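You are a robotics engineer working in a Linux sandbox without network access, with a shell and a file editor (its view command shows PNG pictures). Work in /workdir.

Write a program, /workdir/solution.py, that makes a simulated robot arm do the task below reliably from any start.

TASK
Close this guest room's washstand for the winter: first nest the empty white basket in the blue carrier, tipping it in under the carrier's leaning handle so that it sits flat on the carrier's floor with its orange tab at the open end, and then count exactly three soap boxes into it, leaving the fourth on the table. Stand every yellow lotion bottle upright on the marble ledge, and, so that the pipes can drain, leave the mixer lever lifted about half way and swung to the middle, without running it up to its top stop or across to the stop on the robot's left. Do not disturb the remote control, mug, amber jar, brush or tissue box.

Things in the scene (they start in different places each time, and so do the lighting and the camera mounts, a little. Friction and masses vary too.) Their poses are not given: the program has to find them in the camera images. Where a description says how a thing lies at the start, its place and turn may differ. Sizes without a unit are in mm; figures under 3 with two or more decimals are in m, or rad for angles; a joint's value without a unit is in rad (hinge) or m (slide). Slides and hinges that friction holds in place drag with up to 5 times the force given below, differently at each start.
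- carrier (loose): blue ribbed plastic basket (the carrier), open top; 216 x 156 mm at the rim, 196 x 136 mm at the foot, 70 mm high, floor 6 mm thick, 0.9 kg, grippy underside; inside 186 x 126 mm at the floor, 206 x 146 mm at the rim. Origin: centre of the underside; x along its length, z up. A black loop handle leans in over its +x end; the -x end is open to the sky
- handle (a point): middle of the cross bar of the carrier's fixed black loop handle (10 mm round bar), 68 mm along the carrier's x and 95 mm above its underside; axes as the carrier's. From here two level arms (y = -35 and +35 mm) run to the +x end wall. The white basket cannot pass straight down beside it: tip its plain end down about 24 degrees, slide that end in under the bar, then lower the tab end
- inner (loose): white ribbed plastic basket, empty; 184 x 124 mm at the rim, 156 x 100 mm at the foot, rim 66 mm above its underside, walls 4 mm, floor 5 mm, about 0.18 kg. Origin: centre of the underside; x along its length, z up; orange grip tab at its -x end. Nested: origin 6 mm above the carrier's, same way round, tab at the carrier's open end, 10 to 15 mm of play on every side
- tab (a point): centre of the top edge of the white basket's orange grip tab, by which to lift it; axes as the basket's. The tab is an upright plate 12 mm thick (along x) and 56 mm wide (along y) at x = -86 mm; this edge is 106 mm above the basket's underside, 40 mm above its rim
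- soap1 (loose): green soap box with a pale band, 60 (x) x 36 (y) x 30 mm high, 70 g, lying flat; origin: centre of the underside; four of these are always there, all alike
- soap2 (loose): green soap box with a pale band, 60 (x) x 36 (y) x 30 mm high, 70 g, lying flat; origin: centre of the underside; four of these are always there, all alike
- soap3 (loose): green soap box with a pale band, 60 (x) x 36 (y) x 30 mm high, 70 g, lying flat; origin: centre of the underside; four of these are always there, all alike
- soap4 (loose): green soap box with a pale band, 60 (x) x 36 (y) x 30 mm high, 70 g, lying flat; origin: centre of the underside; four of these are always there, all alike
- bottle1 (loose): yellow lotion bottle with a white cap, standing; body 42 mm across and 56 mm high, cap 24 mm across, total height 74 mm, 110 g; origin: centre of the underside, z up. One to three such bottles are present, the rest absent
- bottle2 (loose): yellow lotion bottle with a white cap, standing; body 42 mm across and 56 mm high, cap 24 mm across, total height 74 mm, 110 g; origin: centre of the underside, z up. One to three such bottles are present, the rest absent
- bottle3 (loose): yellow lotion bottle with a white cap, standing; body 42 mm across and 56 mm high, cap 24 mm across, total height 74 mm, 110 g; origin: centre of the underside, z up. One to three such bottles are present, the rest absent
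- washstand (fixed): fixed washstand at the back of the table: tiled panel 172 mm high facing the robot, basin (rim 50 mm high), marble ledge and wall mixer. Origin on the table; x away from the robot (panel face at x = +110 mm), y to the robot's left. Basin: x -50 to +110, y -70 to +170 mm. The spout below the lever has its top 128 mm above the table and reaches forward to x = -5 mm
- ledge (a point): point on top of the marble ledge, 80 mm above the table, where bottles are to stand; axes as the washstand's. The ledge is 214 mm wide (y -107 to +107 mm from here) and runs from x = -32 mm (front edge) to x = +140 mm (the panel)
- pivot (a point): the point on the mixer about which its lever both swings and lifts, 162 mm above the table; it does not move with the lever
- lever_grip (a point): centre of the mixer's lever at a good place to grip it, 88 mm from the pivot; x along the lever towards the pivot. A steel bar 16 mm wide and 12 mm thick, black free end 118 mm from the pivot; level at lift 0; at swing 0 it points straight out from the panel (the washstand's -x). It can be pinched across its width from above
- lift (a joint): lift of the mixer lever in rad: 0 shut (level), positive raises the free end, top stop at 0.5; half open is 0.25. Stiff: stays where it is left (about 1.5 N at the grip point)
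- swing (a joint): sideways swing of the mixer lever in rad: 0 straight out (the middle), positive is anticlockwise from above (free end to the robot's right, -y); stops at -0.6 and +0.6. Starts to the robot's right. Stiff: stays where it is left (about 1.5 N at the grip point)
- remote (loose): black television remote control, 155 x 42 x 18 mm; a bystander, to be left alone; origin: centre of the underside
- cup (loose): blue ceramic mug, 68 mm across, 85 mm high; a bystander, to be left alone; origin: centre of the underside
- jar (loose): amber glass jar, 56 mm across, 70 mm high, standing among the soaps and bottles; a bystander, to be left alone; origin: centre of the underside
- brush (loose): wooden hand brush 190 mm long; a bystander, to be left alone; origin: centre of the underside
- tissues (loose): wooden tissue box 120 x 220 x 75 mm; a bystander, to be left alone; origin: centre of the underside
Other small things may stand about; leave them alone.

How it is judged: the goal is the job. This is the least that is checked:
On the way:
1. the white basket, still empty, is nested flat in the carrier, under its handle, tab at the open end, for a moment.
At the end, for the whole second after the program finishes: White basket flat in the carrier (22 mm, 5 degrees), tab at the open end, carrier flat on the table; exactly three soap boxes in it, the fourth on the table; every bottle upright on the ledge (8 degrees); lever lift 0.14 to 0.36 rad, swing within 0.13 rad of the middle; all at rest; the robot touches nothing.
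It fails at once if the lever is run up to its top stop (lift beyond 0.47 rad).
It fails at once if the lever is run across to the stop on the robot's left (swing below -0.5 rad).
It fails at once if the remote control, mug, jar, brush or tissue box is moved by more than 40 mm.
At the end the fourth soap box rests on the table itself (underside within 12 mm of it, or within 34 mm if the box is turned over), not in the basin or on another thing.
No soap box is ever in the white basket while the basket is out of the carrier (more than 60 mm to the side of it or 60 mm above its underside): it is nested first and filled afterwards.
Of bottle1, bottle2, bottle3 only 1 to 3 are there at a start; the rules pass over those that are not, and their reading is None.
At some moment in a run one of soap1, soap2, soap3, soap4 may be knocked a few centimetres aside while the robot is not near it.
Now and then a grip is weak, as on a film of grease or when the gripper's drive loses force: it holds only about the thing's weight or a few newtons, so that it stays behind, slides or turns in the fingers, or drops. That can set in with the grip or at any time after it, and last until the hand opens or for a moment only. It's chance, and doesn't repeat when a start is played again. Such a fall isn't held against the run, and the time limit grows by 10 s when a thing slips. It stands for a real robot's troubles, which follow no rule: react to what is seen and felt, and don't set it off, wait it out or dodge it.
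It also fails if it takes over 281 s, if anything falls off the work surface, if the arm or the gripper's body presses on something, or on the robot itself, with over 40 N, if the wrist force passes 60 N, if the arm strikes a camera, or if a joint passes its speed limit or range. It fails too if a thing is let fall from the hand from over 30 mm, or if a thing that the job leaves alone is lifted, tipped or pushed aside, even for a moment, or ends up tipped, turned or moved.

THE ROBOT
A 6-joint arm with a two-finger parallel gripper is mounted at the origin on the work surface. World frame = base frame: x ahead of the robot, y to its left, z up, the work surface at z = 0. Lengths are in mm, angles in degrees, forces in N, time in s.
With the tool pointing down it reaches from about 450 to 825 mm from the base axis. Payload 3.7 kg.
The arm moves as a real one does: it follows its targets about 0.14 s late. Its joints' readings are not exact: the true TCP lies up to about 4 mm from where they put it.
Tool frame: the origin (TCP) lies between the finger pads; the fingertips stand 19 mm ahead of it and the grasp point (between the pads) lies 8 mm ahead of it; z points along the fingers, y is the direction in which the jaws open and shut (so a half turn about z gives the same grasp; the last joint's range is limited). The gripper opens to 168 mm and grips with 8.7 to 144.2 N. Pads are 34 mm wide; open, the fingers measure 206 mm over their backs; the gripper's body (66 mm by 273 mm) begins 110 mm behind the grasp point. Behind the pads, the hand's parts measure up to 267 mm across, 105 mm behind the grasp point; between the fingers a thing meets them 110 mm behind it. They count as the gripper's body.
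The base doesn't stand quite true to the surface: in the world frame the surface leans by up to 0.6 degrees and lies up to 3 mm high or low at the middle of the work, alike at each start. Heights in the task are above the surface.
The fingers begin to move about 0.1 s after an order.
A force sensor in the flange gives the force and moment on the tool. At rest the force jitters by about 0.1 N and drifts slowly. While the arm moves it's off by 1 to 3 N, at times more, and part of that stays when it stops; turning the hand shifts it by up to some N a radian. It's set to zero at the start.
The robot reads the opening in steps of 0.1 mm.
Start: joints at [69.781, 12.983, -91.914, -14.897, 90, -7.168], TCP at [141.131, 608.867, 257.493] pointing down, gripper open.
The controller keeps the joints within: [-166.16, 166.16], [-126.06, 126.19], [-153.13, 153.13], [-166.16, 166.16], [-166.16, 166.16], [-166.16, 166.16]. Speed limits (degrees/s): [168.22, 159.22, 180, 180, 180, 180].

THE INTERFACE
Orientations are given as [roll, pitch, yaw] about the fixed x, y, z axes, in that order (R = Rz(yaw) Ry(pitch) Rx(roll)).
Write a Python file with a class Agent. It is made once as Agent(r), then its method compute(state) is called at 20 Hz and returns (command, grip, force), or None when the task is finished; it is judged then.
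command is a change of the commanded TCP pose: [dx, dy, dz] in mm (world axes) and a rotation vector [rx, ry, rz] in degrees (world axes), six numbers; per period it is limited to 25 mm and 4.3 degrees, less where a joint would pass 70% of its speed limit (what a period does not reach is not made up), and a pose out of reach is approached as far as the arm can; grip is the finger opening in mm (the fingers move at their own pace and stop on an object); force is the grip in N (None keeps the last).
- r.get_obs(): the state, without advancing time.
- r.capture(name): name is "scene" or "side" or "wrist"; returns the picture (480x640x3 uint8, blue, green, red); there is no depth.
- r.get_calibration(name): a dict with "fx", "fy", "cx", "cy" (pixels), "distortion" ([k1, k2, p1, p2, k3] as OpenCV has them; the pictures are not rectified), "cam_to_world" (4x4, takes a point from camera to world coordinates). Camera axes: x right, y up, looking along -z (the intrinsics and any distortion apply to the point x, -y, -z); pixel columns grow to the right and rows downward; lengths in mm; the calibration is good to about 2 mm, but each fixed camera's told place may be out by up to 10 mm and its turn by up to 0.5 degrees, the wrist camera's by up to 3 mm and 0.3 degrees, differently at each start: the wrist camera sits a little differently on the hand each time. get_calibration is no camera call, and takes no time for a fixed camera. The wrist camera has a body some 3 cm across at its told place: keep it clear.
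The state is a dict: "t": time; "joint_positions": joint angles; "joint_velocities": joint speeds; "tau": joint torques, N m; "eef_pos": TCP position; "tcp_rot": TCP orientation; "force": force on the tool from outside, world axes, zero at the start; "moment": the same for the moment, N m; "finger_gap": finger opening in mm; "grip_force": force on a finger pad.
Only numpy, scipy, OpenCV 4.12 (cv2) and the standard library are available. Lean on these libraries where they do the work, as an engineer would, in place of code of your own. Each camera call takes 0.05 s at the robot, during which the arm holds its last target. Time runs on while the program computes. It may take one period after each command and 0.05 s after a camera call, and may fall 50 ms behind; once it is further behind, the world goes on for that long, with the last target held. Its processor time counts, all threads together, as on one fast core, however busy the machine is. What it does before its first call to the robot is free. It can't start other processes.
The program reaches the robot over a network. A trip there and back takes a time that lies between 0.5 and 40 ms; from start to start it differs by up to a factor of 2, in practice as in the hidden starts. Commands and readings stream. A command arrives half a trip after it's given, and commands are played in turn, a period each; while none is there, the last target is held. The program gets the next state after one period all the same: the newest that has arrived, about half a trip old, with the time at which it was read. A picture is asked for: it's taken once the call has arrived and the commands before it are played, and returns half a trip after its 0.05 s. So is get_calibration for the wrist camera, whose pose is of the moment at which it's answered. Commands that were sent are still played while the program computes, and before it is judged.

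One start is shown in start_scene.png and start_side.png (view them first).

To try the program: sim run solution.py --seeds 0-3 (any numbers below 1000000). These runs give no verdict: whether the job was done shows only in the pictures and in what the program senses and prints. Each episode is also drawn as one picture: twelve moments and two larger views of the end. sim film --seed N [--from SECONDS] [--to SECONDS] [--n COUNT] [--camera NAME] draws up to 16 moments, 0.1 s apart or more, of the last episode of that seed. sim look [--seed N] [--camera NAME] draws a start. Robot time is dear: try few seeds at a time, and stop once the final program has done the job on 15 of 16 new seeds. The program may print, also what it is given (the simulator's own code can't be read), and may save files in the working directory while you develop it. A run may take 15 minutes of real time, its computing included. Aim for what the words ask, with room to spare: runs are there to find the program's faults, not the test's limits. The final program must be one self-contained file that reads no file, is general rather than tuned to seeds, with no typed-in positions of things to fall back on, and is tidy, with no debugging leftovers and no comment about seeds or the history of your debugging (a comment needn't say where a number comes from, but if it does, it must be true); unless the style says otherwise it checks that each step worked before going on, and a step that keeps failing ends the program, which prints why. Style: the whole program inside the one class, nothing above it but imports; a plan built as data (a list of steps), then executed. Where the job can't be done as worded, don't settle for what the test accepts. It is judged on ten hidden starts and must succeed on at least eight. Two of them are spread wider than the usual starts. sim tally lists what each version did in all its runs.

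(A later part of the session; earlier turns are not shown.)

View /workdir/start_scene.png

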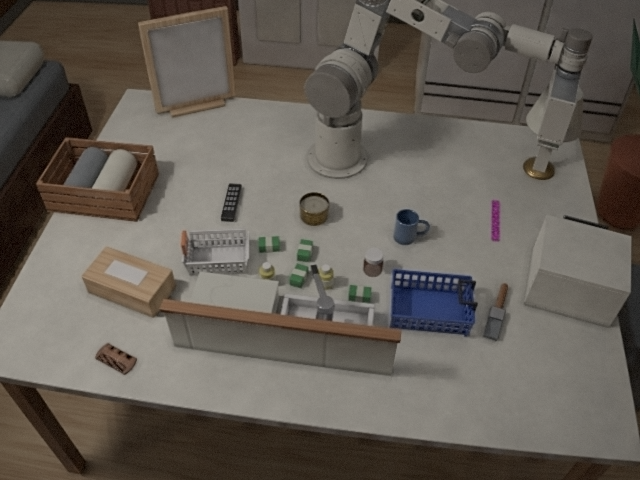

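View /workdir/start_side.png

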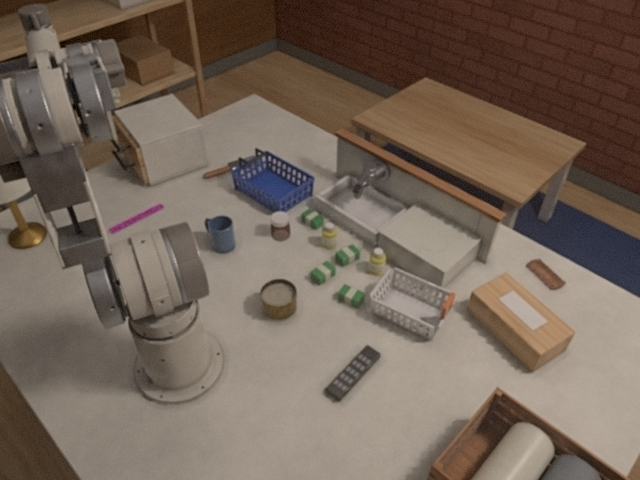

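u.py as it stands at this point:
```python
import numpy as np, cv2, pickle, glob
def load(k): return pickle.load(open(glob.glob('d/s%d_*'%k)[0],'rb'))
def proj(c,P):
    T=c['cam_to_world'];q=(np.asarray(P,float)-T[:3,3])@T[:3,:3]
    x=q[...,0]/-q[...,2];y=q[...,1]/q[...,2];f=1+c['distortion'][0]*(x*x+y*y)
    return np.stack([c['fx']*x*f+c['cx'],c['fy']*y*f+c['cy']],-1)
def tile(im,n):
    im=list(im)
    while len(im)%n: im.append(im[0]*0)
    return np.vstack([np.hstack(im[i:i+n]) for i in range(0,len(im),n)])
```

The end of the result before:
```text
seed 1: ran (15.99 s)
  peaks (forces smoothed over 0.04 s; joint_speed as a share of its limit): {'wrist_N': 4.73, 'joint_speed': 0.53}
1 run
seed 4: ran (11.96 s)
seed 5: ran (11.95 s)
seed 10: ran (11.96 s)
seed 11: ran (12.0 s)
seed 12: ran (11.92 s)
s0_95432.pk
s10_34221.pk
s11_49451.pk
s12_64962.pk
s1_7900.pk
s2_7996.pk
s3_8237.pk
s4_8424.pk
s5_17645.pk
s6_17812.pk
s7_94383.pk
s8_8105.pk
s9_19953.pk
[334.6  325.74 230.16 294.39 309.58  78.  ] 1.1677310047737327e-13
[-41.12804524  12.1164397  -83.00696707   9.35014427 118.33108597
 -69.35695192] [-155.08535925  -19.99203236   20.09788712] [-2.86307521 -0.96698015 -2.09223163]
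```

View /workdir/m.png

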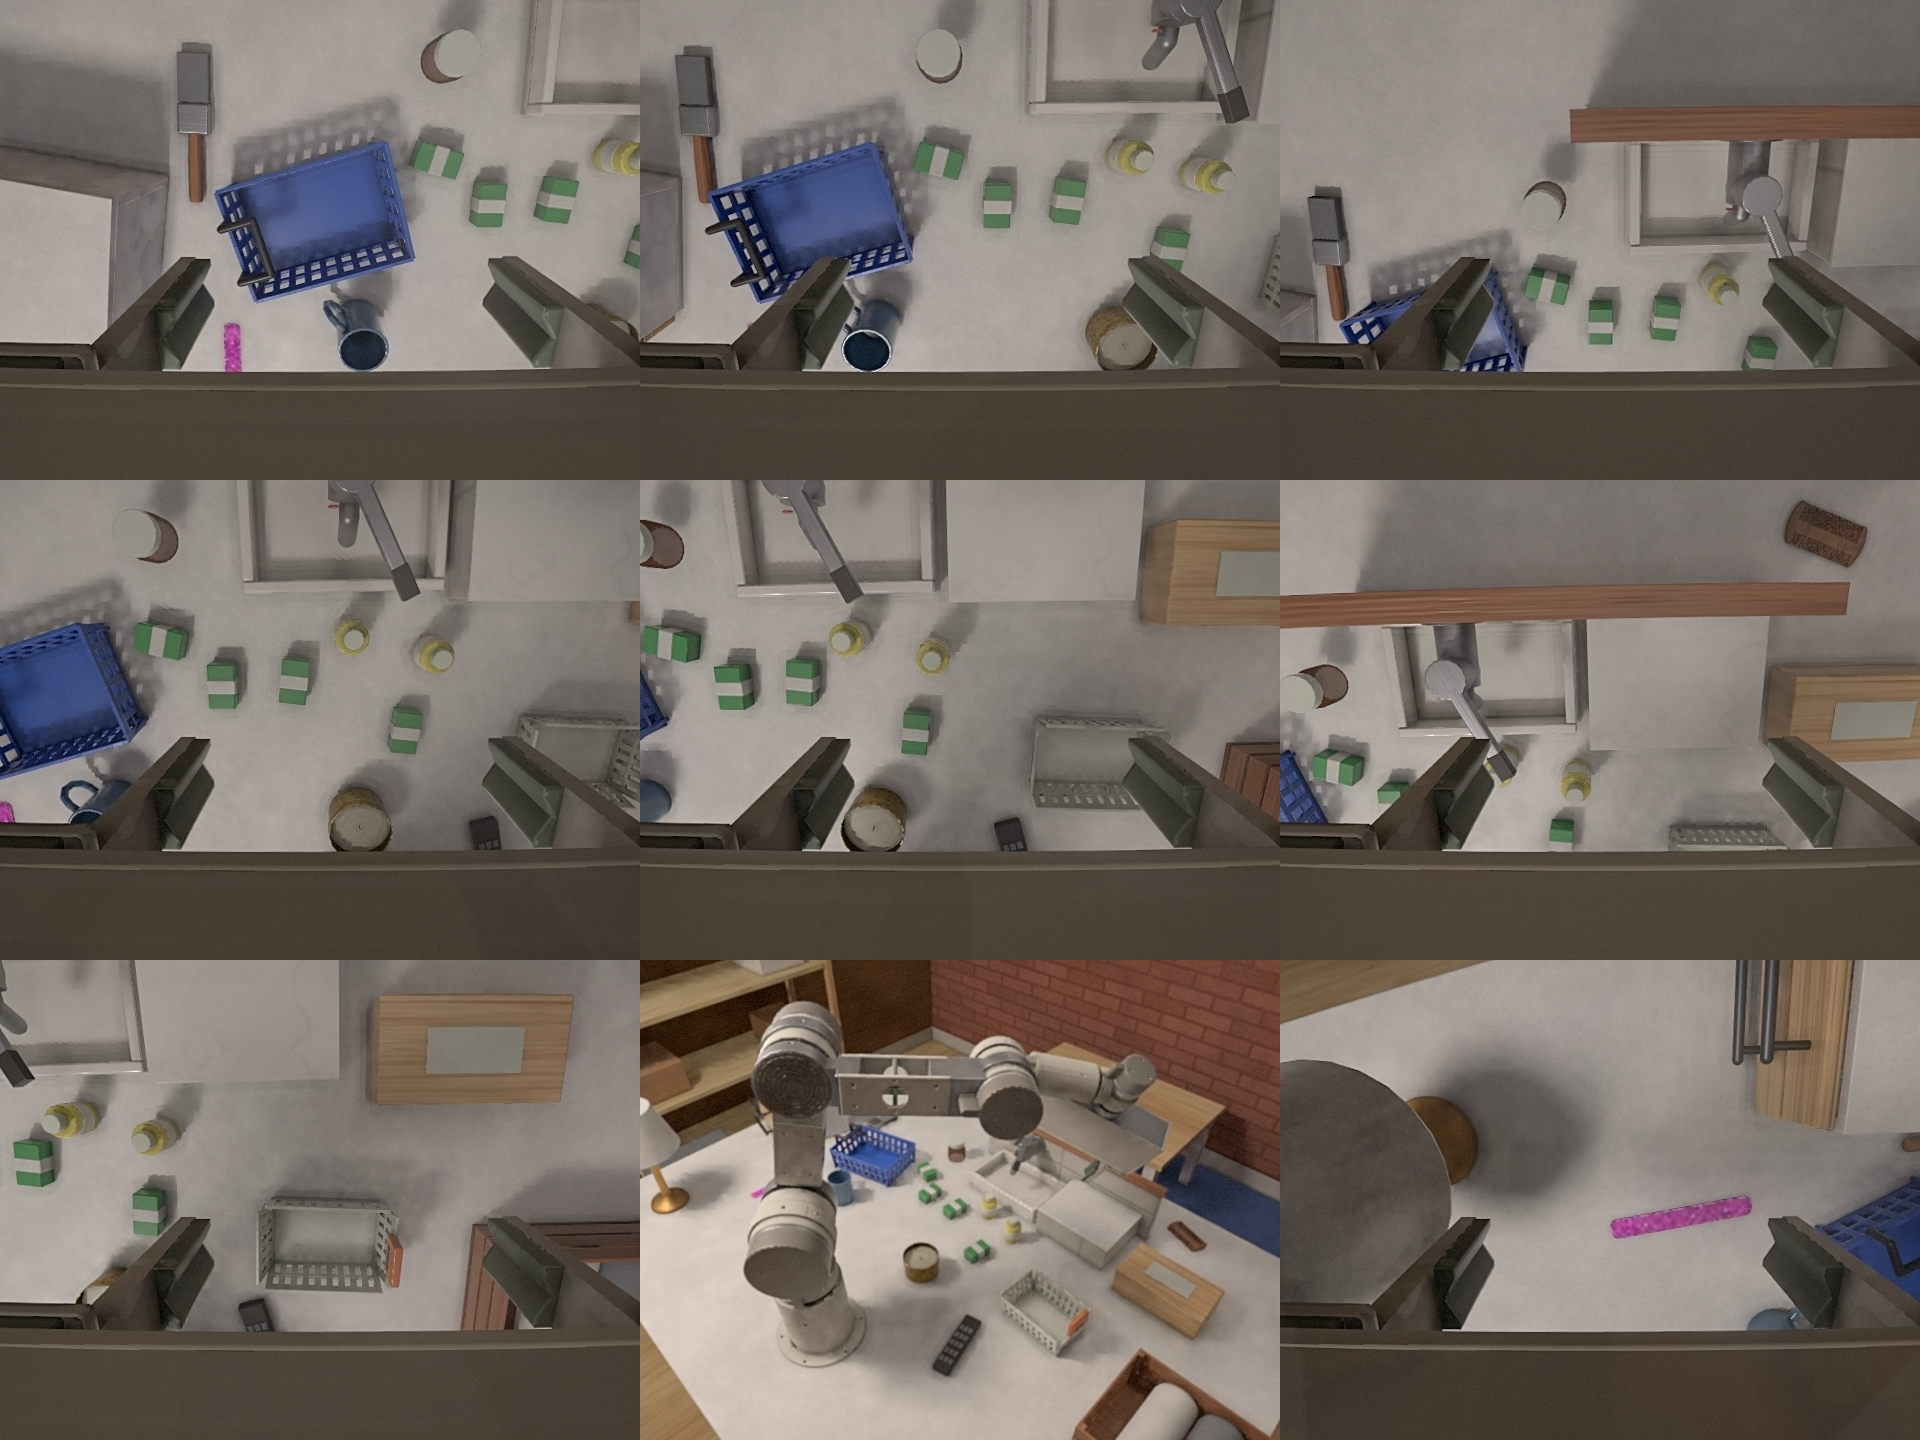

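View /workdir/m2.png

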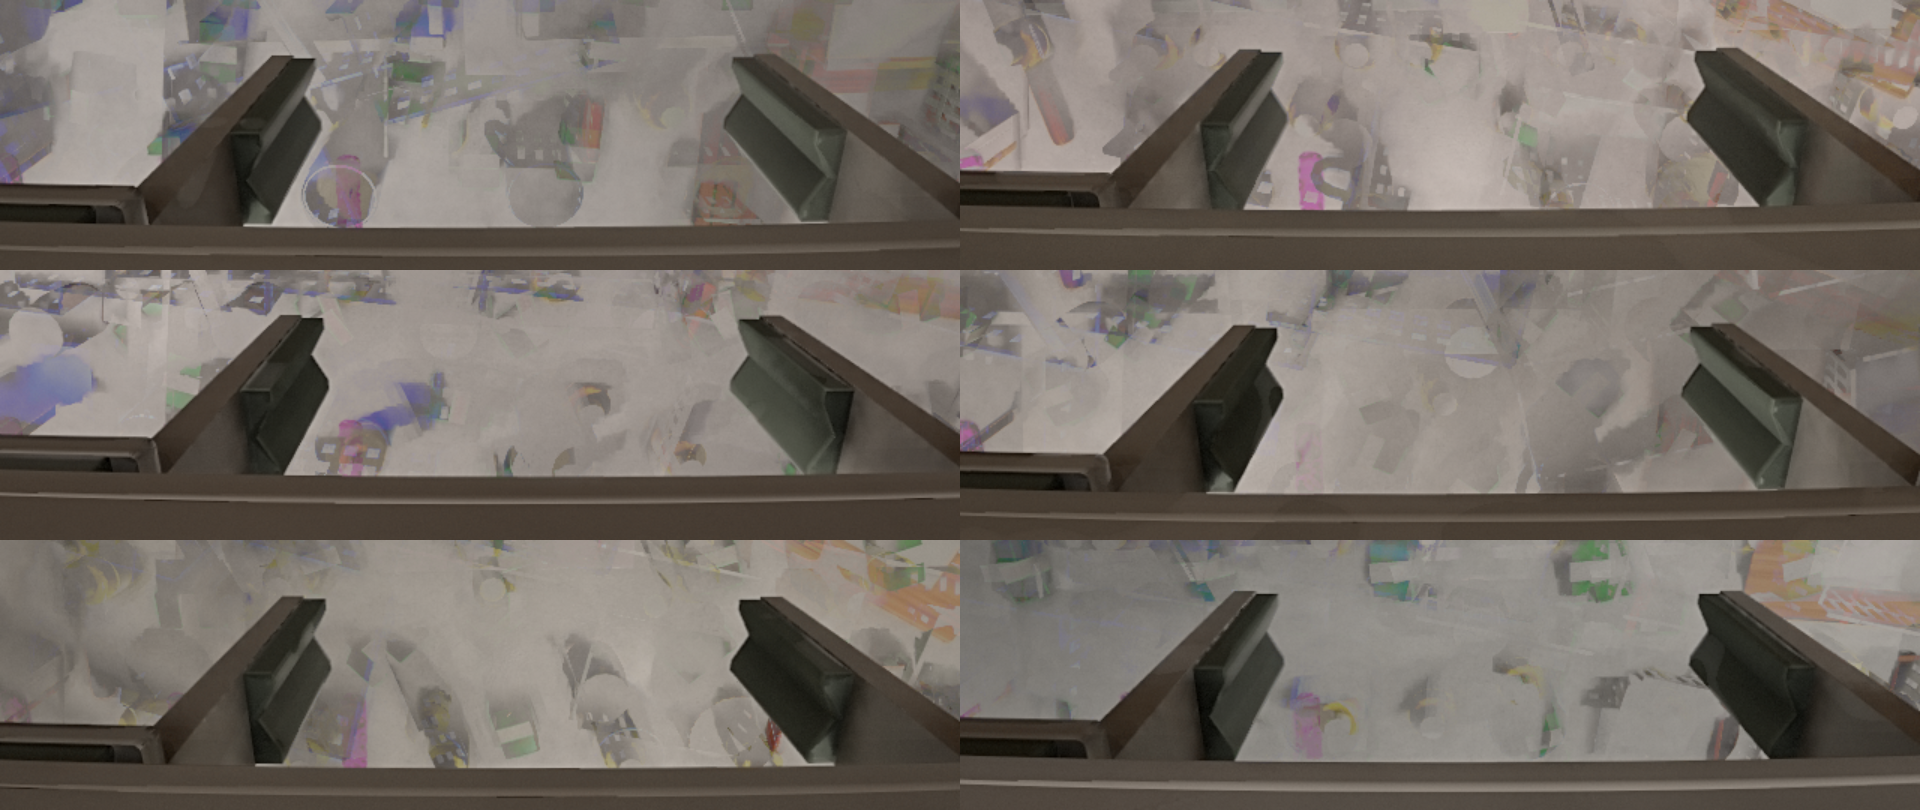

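```bash
cd /workdir; cat > p1.py <<'E'
from itertools import product
from types import SimpleNamespace as Record

import cv2
import numpy as np
from scipy.optimize import least_squares
from scipy.spatial.transform import Rotation


class Agent:
    """Nests the basket, counts soaps into it, shelves the bottles and sets the mixer lever.

    Lengths are in mm and angles in degrees. A pose is (x, y, z, roll, pitch, yaw) and a frame
    is its 4x4 matrix. Whatever moves the arm is a generator that yields one command a period.
    """

    class Failed(Exception):
        """An attempt at a step did not work."""

    # Colour classes: hue, hue half-width, saturation where the class begins and where it is full.
    COLOURS = {"green": (130, 26, 0.07, 0.22), "yellow": (50, 13, 0.12, 0.32),
               "blue": (227, 14, 0.15, 0.35), "brown": (19, 13, 0.15, 0.40),
               "amber": (14, 20, 0.07, 0.18)}
    # Plan views of the table: world x, y of the first cell, cell size, number of cells.
    MAP_ORIGIN, MAP_CELL, MAP_SIZE = np.array([240.0, -690.0]), 3.0, (260, 460)
    # The washstand's parts in its own frame; x, y of pivot and ledge were measured in pictures.
    PIVOT = (52.0, 50.0, 162.0)
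    LEDGE = (-30.0, -190.0, 80.0)
    RAIL_CENTRE, RAIL_SIZE = (120.0, -45.0, 168.0), (28.0, 566.0, 8.0)
    # The ways a soap box can lie: its length, width and height then.
    SOAP_SIZES = ((60, 36, 30), (60, 30, 36), (36, 30, 60))

    # ------------------------------------------------------------------ geometry

    @staticmethod
    def frame(x=0.0, y=0.0, z=0.0, roll=0.0, pitch=0.0, yaw=0.0):
        T = np.eye(4)
        T[:3, :3] = Rotation.from_euler("xyz", [roll, pitch, yaw], degrees=True).as_matrix()
        T[:3, 3] = x, y, z
        return T

    @staticmethod
    def pose_of(T):
        return np.r_[T[:3, 3], Rotation.from_matrix(T[:3, :3]).as_euler("xyz", degrees=True)]

    @staticmethod
    def apply(T, points):
        return np.asarray(points, float) @ T[:3, :3].T + T[:3, 3]

    @staticmethod
    def wrap(angle, period=360):
        return (angle + period / 2) % period - period / 2

    @staticmethod
    def grid(xs, ys, zs):
        return np.array(list(product(xs, ys, zs)), float)

    def box(self, size, centre=(0, 0, 0)):
        return self.grid(*[(-s / 2, s / 2) for s in size]) + centre

    @staticmethod
    def rings(radius, *heights):
        turn = np.linspace(0, 2 * np.pi, 24, endpoint=False)
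        return np.array([(radius * np.cos(a), radius * np.sin(a), z) for z in heights for a in turn])

    def make_models(self):
        """Each model is a list of convex parts: corner points and the channel they show up in."""
        carrier = [self.box(size, (0, 0, z)) for size, z in
                   (((216, 146, 0), 70), ((206, 156, 0), 70), ((196, 136, 0), 0))]
        tab = self.box((12, 56, 44), (-86, 0, 84))
        rim = [(self.box(size, (0, 0, 66)), "any") for size in ((184, 100, 0), (156, 124, 0))]
        models = {
            "carrier": [(np.vstack(carrier), "blue")],
            "basket": [(tab, "brown")] + rim,
            "rail": [(self.box(self.RAIL_SIZE, self.RAIL_CENTRE), "brown")],
            "lever": [(self.box((24, 18, 14), (-106, 0, 0)), "dark"), (self.rings(20, 12), "any")],
            "jar": [(self.rings(28, 0, 58), "amber"), (self.rings(28, 70), "any")],
            "bottle": [(self.rings(21, -28, 28), "yellow"), (self.rings(12, 46), "any")]}
        models.update({size: [(self.box(size), "green")] for size in self.SOAP_SIZES})
        return models

    # ------------------------------------------------------------------ pictures

    def make_view(self, image, calibration, gap=None):
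        """A rectified, white-balanced picture; `gap` is the finger opening in a wrist picture."""
        c = calibration
        K = np.array([[c["fx"], 0, c["cx"]], [0, c["fy"], c["cy"]], [0, 0, 1]])
        image = cv2.GaussianBlur(cv2.undistort(image, K, np.asarray(c["distortion"])), (3, 3), 0.6)
        valid = np.zeros(image.shape[:2], np.uint8)
        valid[3:-3, 3:-3] = 1
        view = Record(K=K, camera=np.array(c["cam_to_world"]), valid=valid, gap=gap, channels={})
        pixels = image[:350:5, ::5].reshape(-1, 3).astype(np.float32)
        grey = pixels[(np.ptp(pixels, axis=1) < 0.25 * pixels.max(1)) & (pixels.max(1) > 60)]
        white = np.median(grey, axis=0) if len(grey) > 100 else np.float32([150, 150, 150])
        view.hsv = cv2.cvtColor(image.astype(np.float32) / white, cv2.COLOR_BGR2HSV)
        self.aim(view, view.camera)
        return view

    @staticmethod
    def aim(view, camera):
        view.P = view.K @ np.diag([1.0, -1.0, -1.0]) @ np.linalg.inv(camera)[:3]

    def project(self, view, points):
        q = self.apply(view.P, points)
        return q[..., :2] / np.maximum(q[..., 2:], 1.0)

    @staticmethod
    def sample(image, pixels):
        pixels = np.clip(pixels, -9, 9999).astype(np.float32)
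        return cv2.remap(image, pixels, None, cv2.INTER_LINEAR)

    def channel(self, view, name):
        """How much each pixel belongs to a class: a colour, "dark", "any" (brightness) or "odd"."""
        if name not in view.channels:
            hue, saturation, value = cv2.split(view.hsv)
            if name in self.COLOURS:
                centre, half, low, high = self.COLOURS[name]
                off = np.abs(hue - centre)
                result = (np.clip((half - np.minimum(off, 360 - off)) / 4, 0, 1)
                          * np.clip((saturation - low) / (high - low), 0, 1) * (value > 0.2))
            elif name == "odd":
                known = sum(self.channel(view, c) for c in ("green", "yellow")) > 0.3
                result = ((saturation > 0.25) | (value < 0.4)) & ~known
            else:
                result = {"dark": -2.5, "any": 5.0}[name] * value
            view.channels[name] = result.astype(np.float32)
        return view.channels[name]

    def mask_hand(self, view):
        """Applies the wrist camera's mount correction and blanks the gripper out of the view."""
        self.aim(view, view.camera @ self.mount_error)
        tool = view.camera @ np.linalg.inv(self.mount)
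        parts = [self.box((40, 26, 124), (0, side * (view.gap / 2 + 10), -40)) for side in (-1, 1)]
        for corners in parts + [self.box((62, 280, 4), (0, 0, -99))]:
            hull = cv2.convexHull(self.project(view, self.apply(tool, corners)).astype(np.int32))
            cv2.fillConvexPoly(view.valid, hull, 0)
        view.valid[355:] = 0

    # ------------------------------------------------------------------ model fitting

    def match_outline(self, view, corners, name, T, reach):
        """Looks for edges across a part's outline. Returns the points of the part that found
        one, the planes through the camera they should lie in (scaled to pixels), and how many
        points were in view."""
        pixels = self.project(view, self.apply(T, corners))
        first = cv2.convexHull(pixels.astype(np.float32), returnPoints=False)[:, 0]
        second = np.roll(first, -1)
        along = pixels[second] - pixels[first]
        length = np.linalg.norm(along, axis=1) + 1e-9
        marks = np.linspace(0, length.sum(), int(np.clip(length.sum() / 3, 16, 160)), endpoint=False)
        side = np.searchsorted(np.cumsum(length), marks, side="right")
        share = 1 - (np.cumsum(length)[side] - marks) / length[side]
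        points = corners[first[side]] + share[:, None] * (corners[second] - corners[first])[side]
        normals = (along[:, ::-1] * [1, -1] / length[:, None])[side]
        world = self.apply(T, points)
        at = self.project(view, world)
        offsets = np.arange(-reach - 1.5, reach + 1.6, 0.5)
        across = at[:, None] + offsets[:, None] * normals[:, None]
        seen = self.sample(view.valid, across).min(axis=1) > 0
        profile = self.sample(self.channel(view, name), across)
        step = (profile[:, :-6] + profile[:, 2:-4] - profile[:, 4:-2] - profile[:, 6:]) / 2
        step = (np.abs(step) if name == "any" else step) * (1 - 0.3 * (offsets[3:-3] / reach) ** 2)
        best = step.argmax(axis=1)
        found = seen & (step.max(axis=1) > 0.25)
        distance = np.sum(normals * at, axis=1) + offsets[3:-3][best]
        planes = np.c_[normals, -distance] @ view.P / self.apply(view.P, world)[:, 2:]
        return points[found], planes[found], seen.sum()

    def fit(self, views, parts, pose, sigma, reaches=(8, 5, 3, 2)):
        """Pulls a model onto its edges in all views. `sigma` is how far each of the pose's six
        numbers may be off (0: known). Returns the pose and the share of the outline matched."""
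        start, sigma = np.array(pose, float), np.array(sigma, float)
        pose, free = start.copy(), sigma > 0

        def residuals(values):
            pose[free] = values
            world = self.apply(self.frame(*pose), points)
            misses = np.sum(world * planes[:, :3], axis=1) + planes[:, 3]
            return np.r_[misses, (values - start[free]) / sigma[free]]

        for reach in reaches:
            T = self.frame(*pose)
            matches = [self.match_outline(v, corners, name, T, reach)
                       for v in views for corners, name in parts]
            points, planes = (np.vstack([m[i] for m in matches]) for i in (0, 1))
            if len(points) < 12:
                return start, 0.0
            result = least_squares(residuals, pose[free], loss="cauchy", f_scale=reach / 3,
                                   max_nfev=8, xtol=1e-5)
            pose[free] = result.x
        matched = np.sum(np.abs(result.fun[:len(points)]) < 1.3)
        return pose, matched / max(sum(m[2] for m in matches), 30)

    def calibrate_mount(self, views):
        """Finds how the wrist camera really sits from where the open fingers appear."""
        hsv = np.median([v.hsv for v in views], axis=0).astype(np.float32)
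        view = Record(K=views[0].K, hsv=hsv, valid=views[0].valid.copy(), channels={})
        view.valid[335:] = 0
        self.aim(view, np.eye(4))
        half, to_camera = views[0].gap / 2, np.linalg.inv(self.mount)
        fingers = [(self.apply(to_camera, self.box((34, 19, 120), (0, side * (half + 9.5), -41))), "dark")
                   for side in (-1, 1)]
        pose, quality = self.fit([view], fingers, np.zeros(6), (2, 2, 2, 0.1, 0.1, 0.2), (10, 6, 3, 2))
        if quality > 0.35:
            self.mount_error = np.linalg.inv(self.frame(*pose))
        return pose, quality

    def plan_view(self, views, name, z, least=1):
        """A channel averaged over the views on the level plane at height z, and where it is known."""
        (x0, y0), cell = self.MAP_ORIGIN, self.MAP_CELL
        plane = np.array([[cell, 0, x0], [0, cell, y0], [0, 0, z], [0, 0, 1]])
        total = count = 0
        for view in views:
            flags = cv2.INTER_LINEAR | cv2.WARP_INVERSE_MAP
            valid = cv2.warpPerspective(view.valid, view.P @ plane, self.MAP_SIZE, flags=flags)
            flat = cv2.warpPerspective(self.channel(view, name), view.P @ plane, self.MAP_SIZE, flags=flags)
            total, count = total + flat * valid, count + valid
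        return (total / np.maximum(count, least)).astype(np.float32)

    def peaks(self, plan, shapes, yaws, count, spacing):
        """The best places (score, x, y, yaw) for a footprint made of convex shapes in a plan view."""
        half = int(max(np.linalg.norm(s[:, :2], axis=1).max() for s in shapes) / self.MAP_CELL) + 5
        scores = []
        for yaw in yaws:
            inside = np.zeros((2 * half + 1, 2 * half + 1), np.uint8)
            for shape in shapes:
                corners = (self.apply(self.frame(yaw=yaw), shape)[:, :2] / self.MAP_CELL + half) * 16
                cv2.fillConvexPoly(inside, cv2.convexHull(corners.astype(np.int32)), 1, shift=4)
            around = cv2.dilate(inside, np.ones((7, 7), np.uint8)) - inside
            scores.append(cv2.filter2D(plan, -1, inside / inside.sum() - around / around.sum(),
                                       borderType=cv2.BORDER_CONSTANT))
        score, turn, found = np.max(scores, axis=0), np.argmax(scores, axis=0), []
        for _ in range(count):
            _, best, _, cell = cv2.minMaxLoc(score)
            found.append((best, *(self.MAP_ORIGIN + self.MAP_CELL * np.array(cell)), yaws[turn[cell[::-1]]]))
            cv2.circle(score, cell, int(spacing / self.MAP_CELL), -1, -1)
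        return found
E
cat > t.py <<'E'
from u import *
import time,sys
from p1 import *
np.set_printoptions(precision=1,suppress=True,linewidth=200)
def setup(k):
    v,l=load(k);a=Agent();a.models=a.make_models()
    st=v[2][3];a.mount=np.linalg.inv(a.frame(*st['eef_pos'],*st['tcp_rot']))@v[2][2]['cam_to_world'];a.mount_error=np.eye(4)
    F=[a.make_view(x[1],x[2]) for x in v[:2]]
    W=[a.make_view(x[1],x[2],168) for x in v[3:] if x[0]=='wrist'][:7]
    c=a.calibrate_mount(W)
    for w in W:a.mask_hand(w)
    return a,F,W,c
def draw(a,view,items,s=1):
    im=(cv2.cvtColor(view.hsv,cv2.COLOR_HSV2BGR)*160).clip(0,255).astype('uint8')
    im[view.valid==0]//=2
    im=cv2.resize(im,None,fx=s,fy=s,interpolation=cv2.INTER_CUBIC)
    for parts,p in items:
        for c,n in parts:
            h=cv2.convexHull((((a.project(view,a.apply(a.frame(*p),c))+.5)*s-.5)*16).clip(-1e6,1e6).astype('i4'))
            cv2.polylines(im,[h],True,(0,0,255),1,cv2.LINE_AA,4)
    return im
if __name__=='__main__':
  ims=[]
  for k in range(7,13):
    t=time.time();a,F,W,c=setup(k);print(k,'cal',c[0].round(2),c[1],time.time()-t)
    s,x,y,yaw=a.peaks(a.plan_view(F,'brown',172),[a.box(a.RAIL_SIZE)],np.arange(-40,41,2.),1,50)[0]
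    T=a.frame(x,y,0,0,0,yaw)@a.frame(-a.RAIL_CENTRE[0],-a.RAIL_CENTRE[1]);p0=a.pose_of(T)
    p,q=a.fit(W,a.models['rail'],p0,(20,20,5,0,0,3),(20,10,5,3,2));print(' rail',round(s,2),p0,p,q)
    p[2]=0;S=a.frame(*p);Si=np.linalg.inv(S)
    hub,q=a.fit(W,[(a.rings(20,0),'any')],[*a.apply(S,[52,50,174]),0,0,0],(9,9,9,0,0,0));print(' hub',a.apply(Si,hub[:3]),q)
    led,q=a.fit(W,[(a.box((172,214,0),(54,0,0)),'any')],[*a.apply(S,a.LEDGE),0,0,p[5]],(9,9,9,0,0,0));print(' ledge',a.apply(Si,led[:3]),q)
    bas,q=a.fit(W,[(a.box((160,240,0),(0,0,0)),'any')],[*a.apply(S,[30,50,50]),0,0,p[5]],(9,9,9,0,0,0));print(' basin',a.apply(Si,bas[:3]),q)
    ims.append(draw(a,W[5 if k%2 else 2],[(a.models['rail'],p),([(a.rings(20,0),'any')],hub),([(a.box((172,214,0),(54,0,0)),'any')],led),([(a.box((160,240,0),(0,0,0)),'any')],bas)],1.5)[:560])
  cv2.imwrite('m.png',tile(ims,2))
E
python3 t.py
```

View /workdir/m.png

```text
7 cal [-2.1  0.8  1.1 -1.  -0.   0.2] 0.7573529411764706 0.20744013786315918
 rail 0.24 [627. -81.   0.   0.   0.   0.] [627. -81.   0.   0.   0.   0.] 0.0
 hub [ 50.9  50.5 172.3] 0.328042328042328
 ledge [ -37.5 -186.6   83.1] 0.023255813953488372
 basin [26.6 50.5 67.4] 0.26440177252584934
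8 cal [ 0.   4.  -1.4 -1.2 -0.   0.2] 0.6875 0.15433764457702637
 rail 0.36 [678.  27.   0.   0.   0.   0.] [690.2  34.8   2.4   0.    0.    0.1] 0.8849557522123894
 hub [ 50.6  54.6 165.8] 0.7045454545454546
 ledge [ -28.5 -187.9   74.3] 0.8392523364485981
 basin [30.7 53.3 32.7] 0.559190031152648
9 cal [ 0.8  4.8  0.2 -1.1 -0.1 -0.1] 0.7671232876712328 0.14337468147277832
 rail 0.44 [676.6 -25.8   0.    0.    0.   -2. ] [674.9 -15.   11.2   0.    0.   -2.1] 0.9459459459459459
 hub [ 49.3  56.9 163.2] 0.7931034482758621
 ledge [ -29.2 -186.2   73.2] 0.5009560229445507
 basin [31.2 46.  45.9] 0.5306748466257669
10 cal [-1.8  1.2 -0.9 -1.1  0.   0.1] 0.7463768115942029 0.1441481113433838
 rail 0.29 [658.6  94.2   0.    0.    0.   -2. ] [652.9  76.4  16.7   0.    0.   -1.1] 0.9372197309417041
 hub [ 49.5  62.1 165.7] 0.6261682242990654
 ledge [ -29.2 -180.    73.3] 0.6131147540983607
 basin [31.2 52.8 47.9] 0.5112179487179487
11 cal [-0.1  0.5 -1.  -1.1 -0.4 -0.1] 0.7185185185185186 0.13463139533996582
 rail 0.43 [693.  -3.   0.   0.   0.   0.] [694.4   9.1   7.9   0.    0.    0.4] 0.9234234234234234
 hub [ 51.2  56.2 165.6] 0.7954545454545454
 ledge [ -28.  -186.7   73.9] 0.69140625
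 basin [30.6 58.9 43.3] 0.695583596214511
12 cal [-0.5  2.4  3.3 -1.  -0.   0.1] 0.7028985507246377 0.13348388671875
 rail 0.23 [696. -12.   0.   0.   0.   0.] [681.5  -2.5   7.7   0.    0.    0.6] 0.9596412556053812
 hub [ 50.7  48.  162.5] 0.8181818181818182
 ledge [ -27.6 -195.    72.9] 0.7790927021696252
 basin [32.7 51.3 43. ] 0.6220839813374806
```

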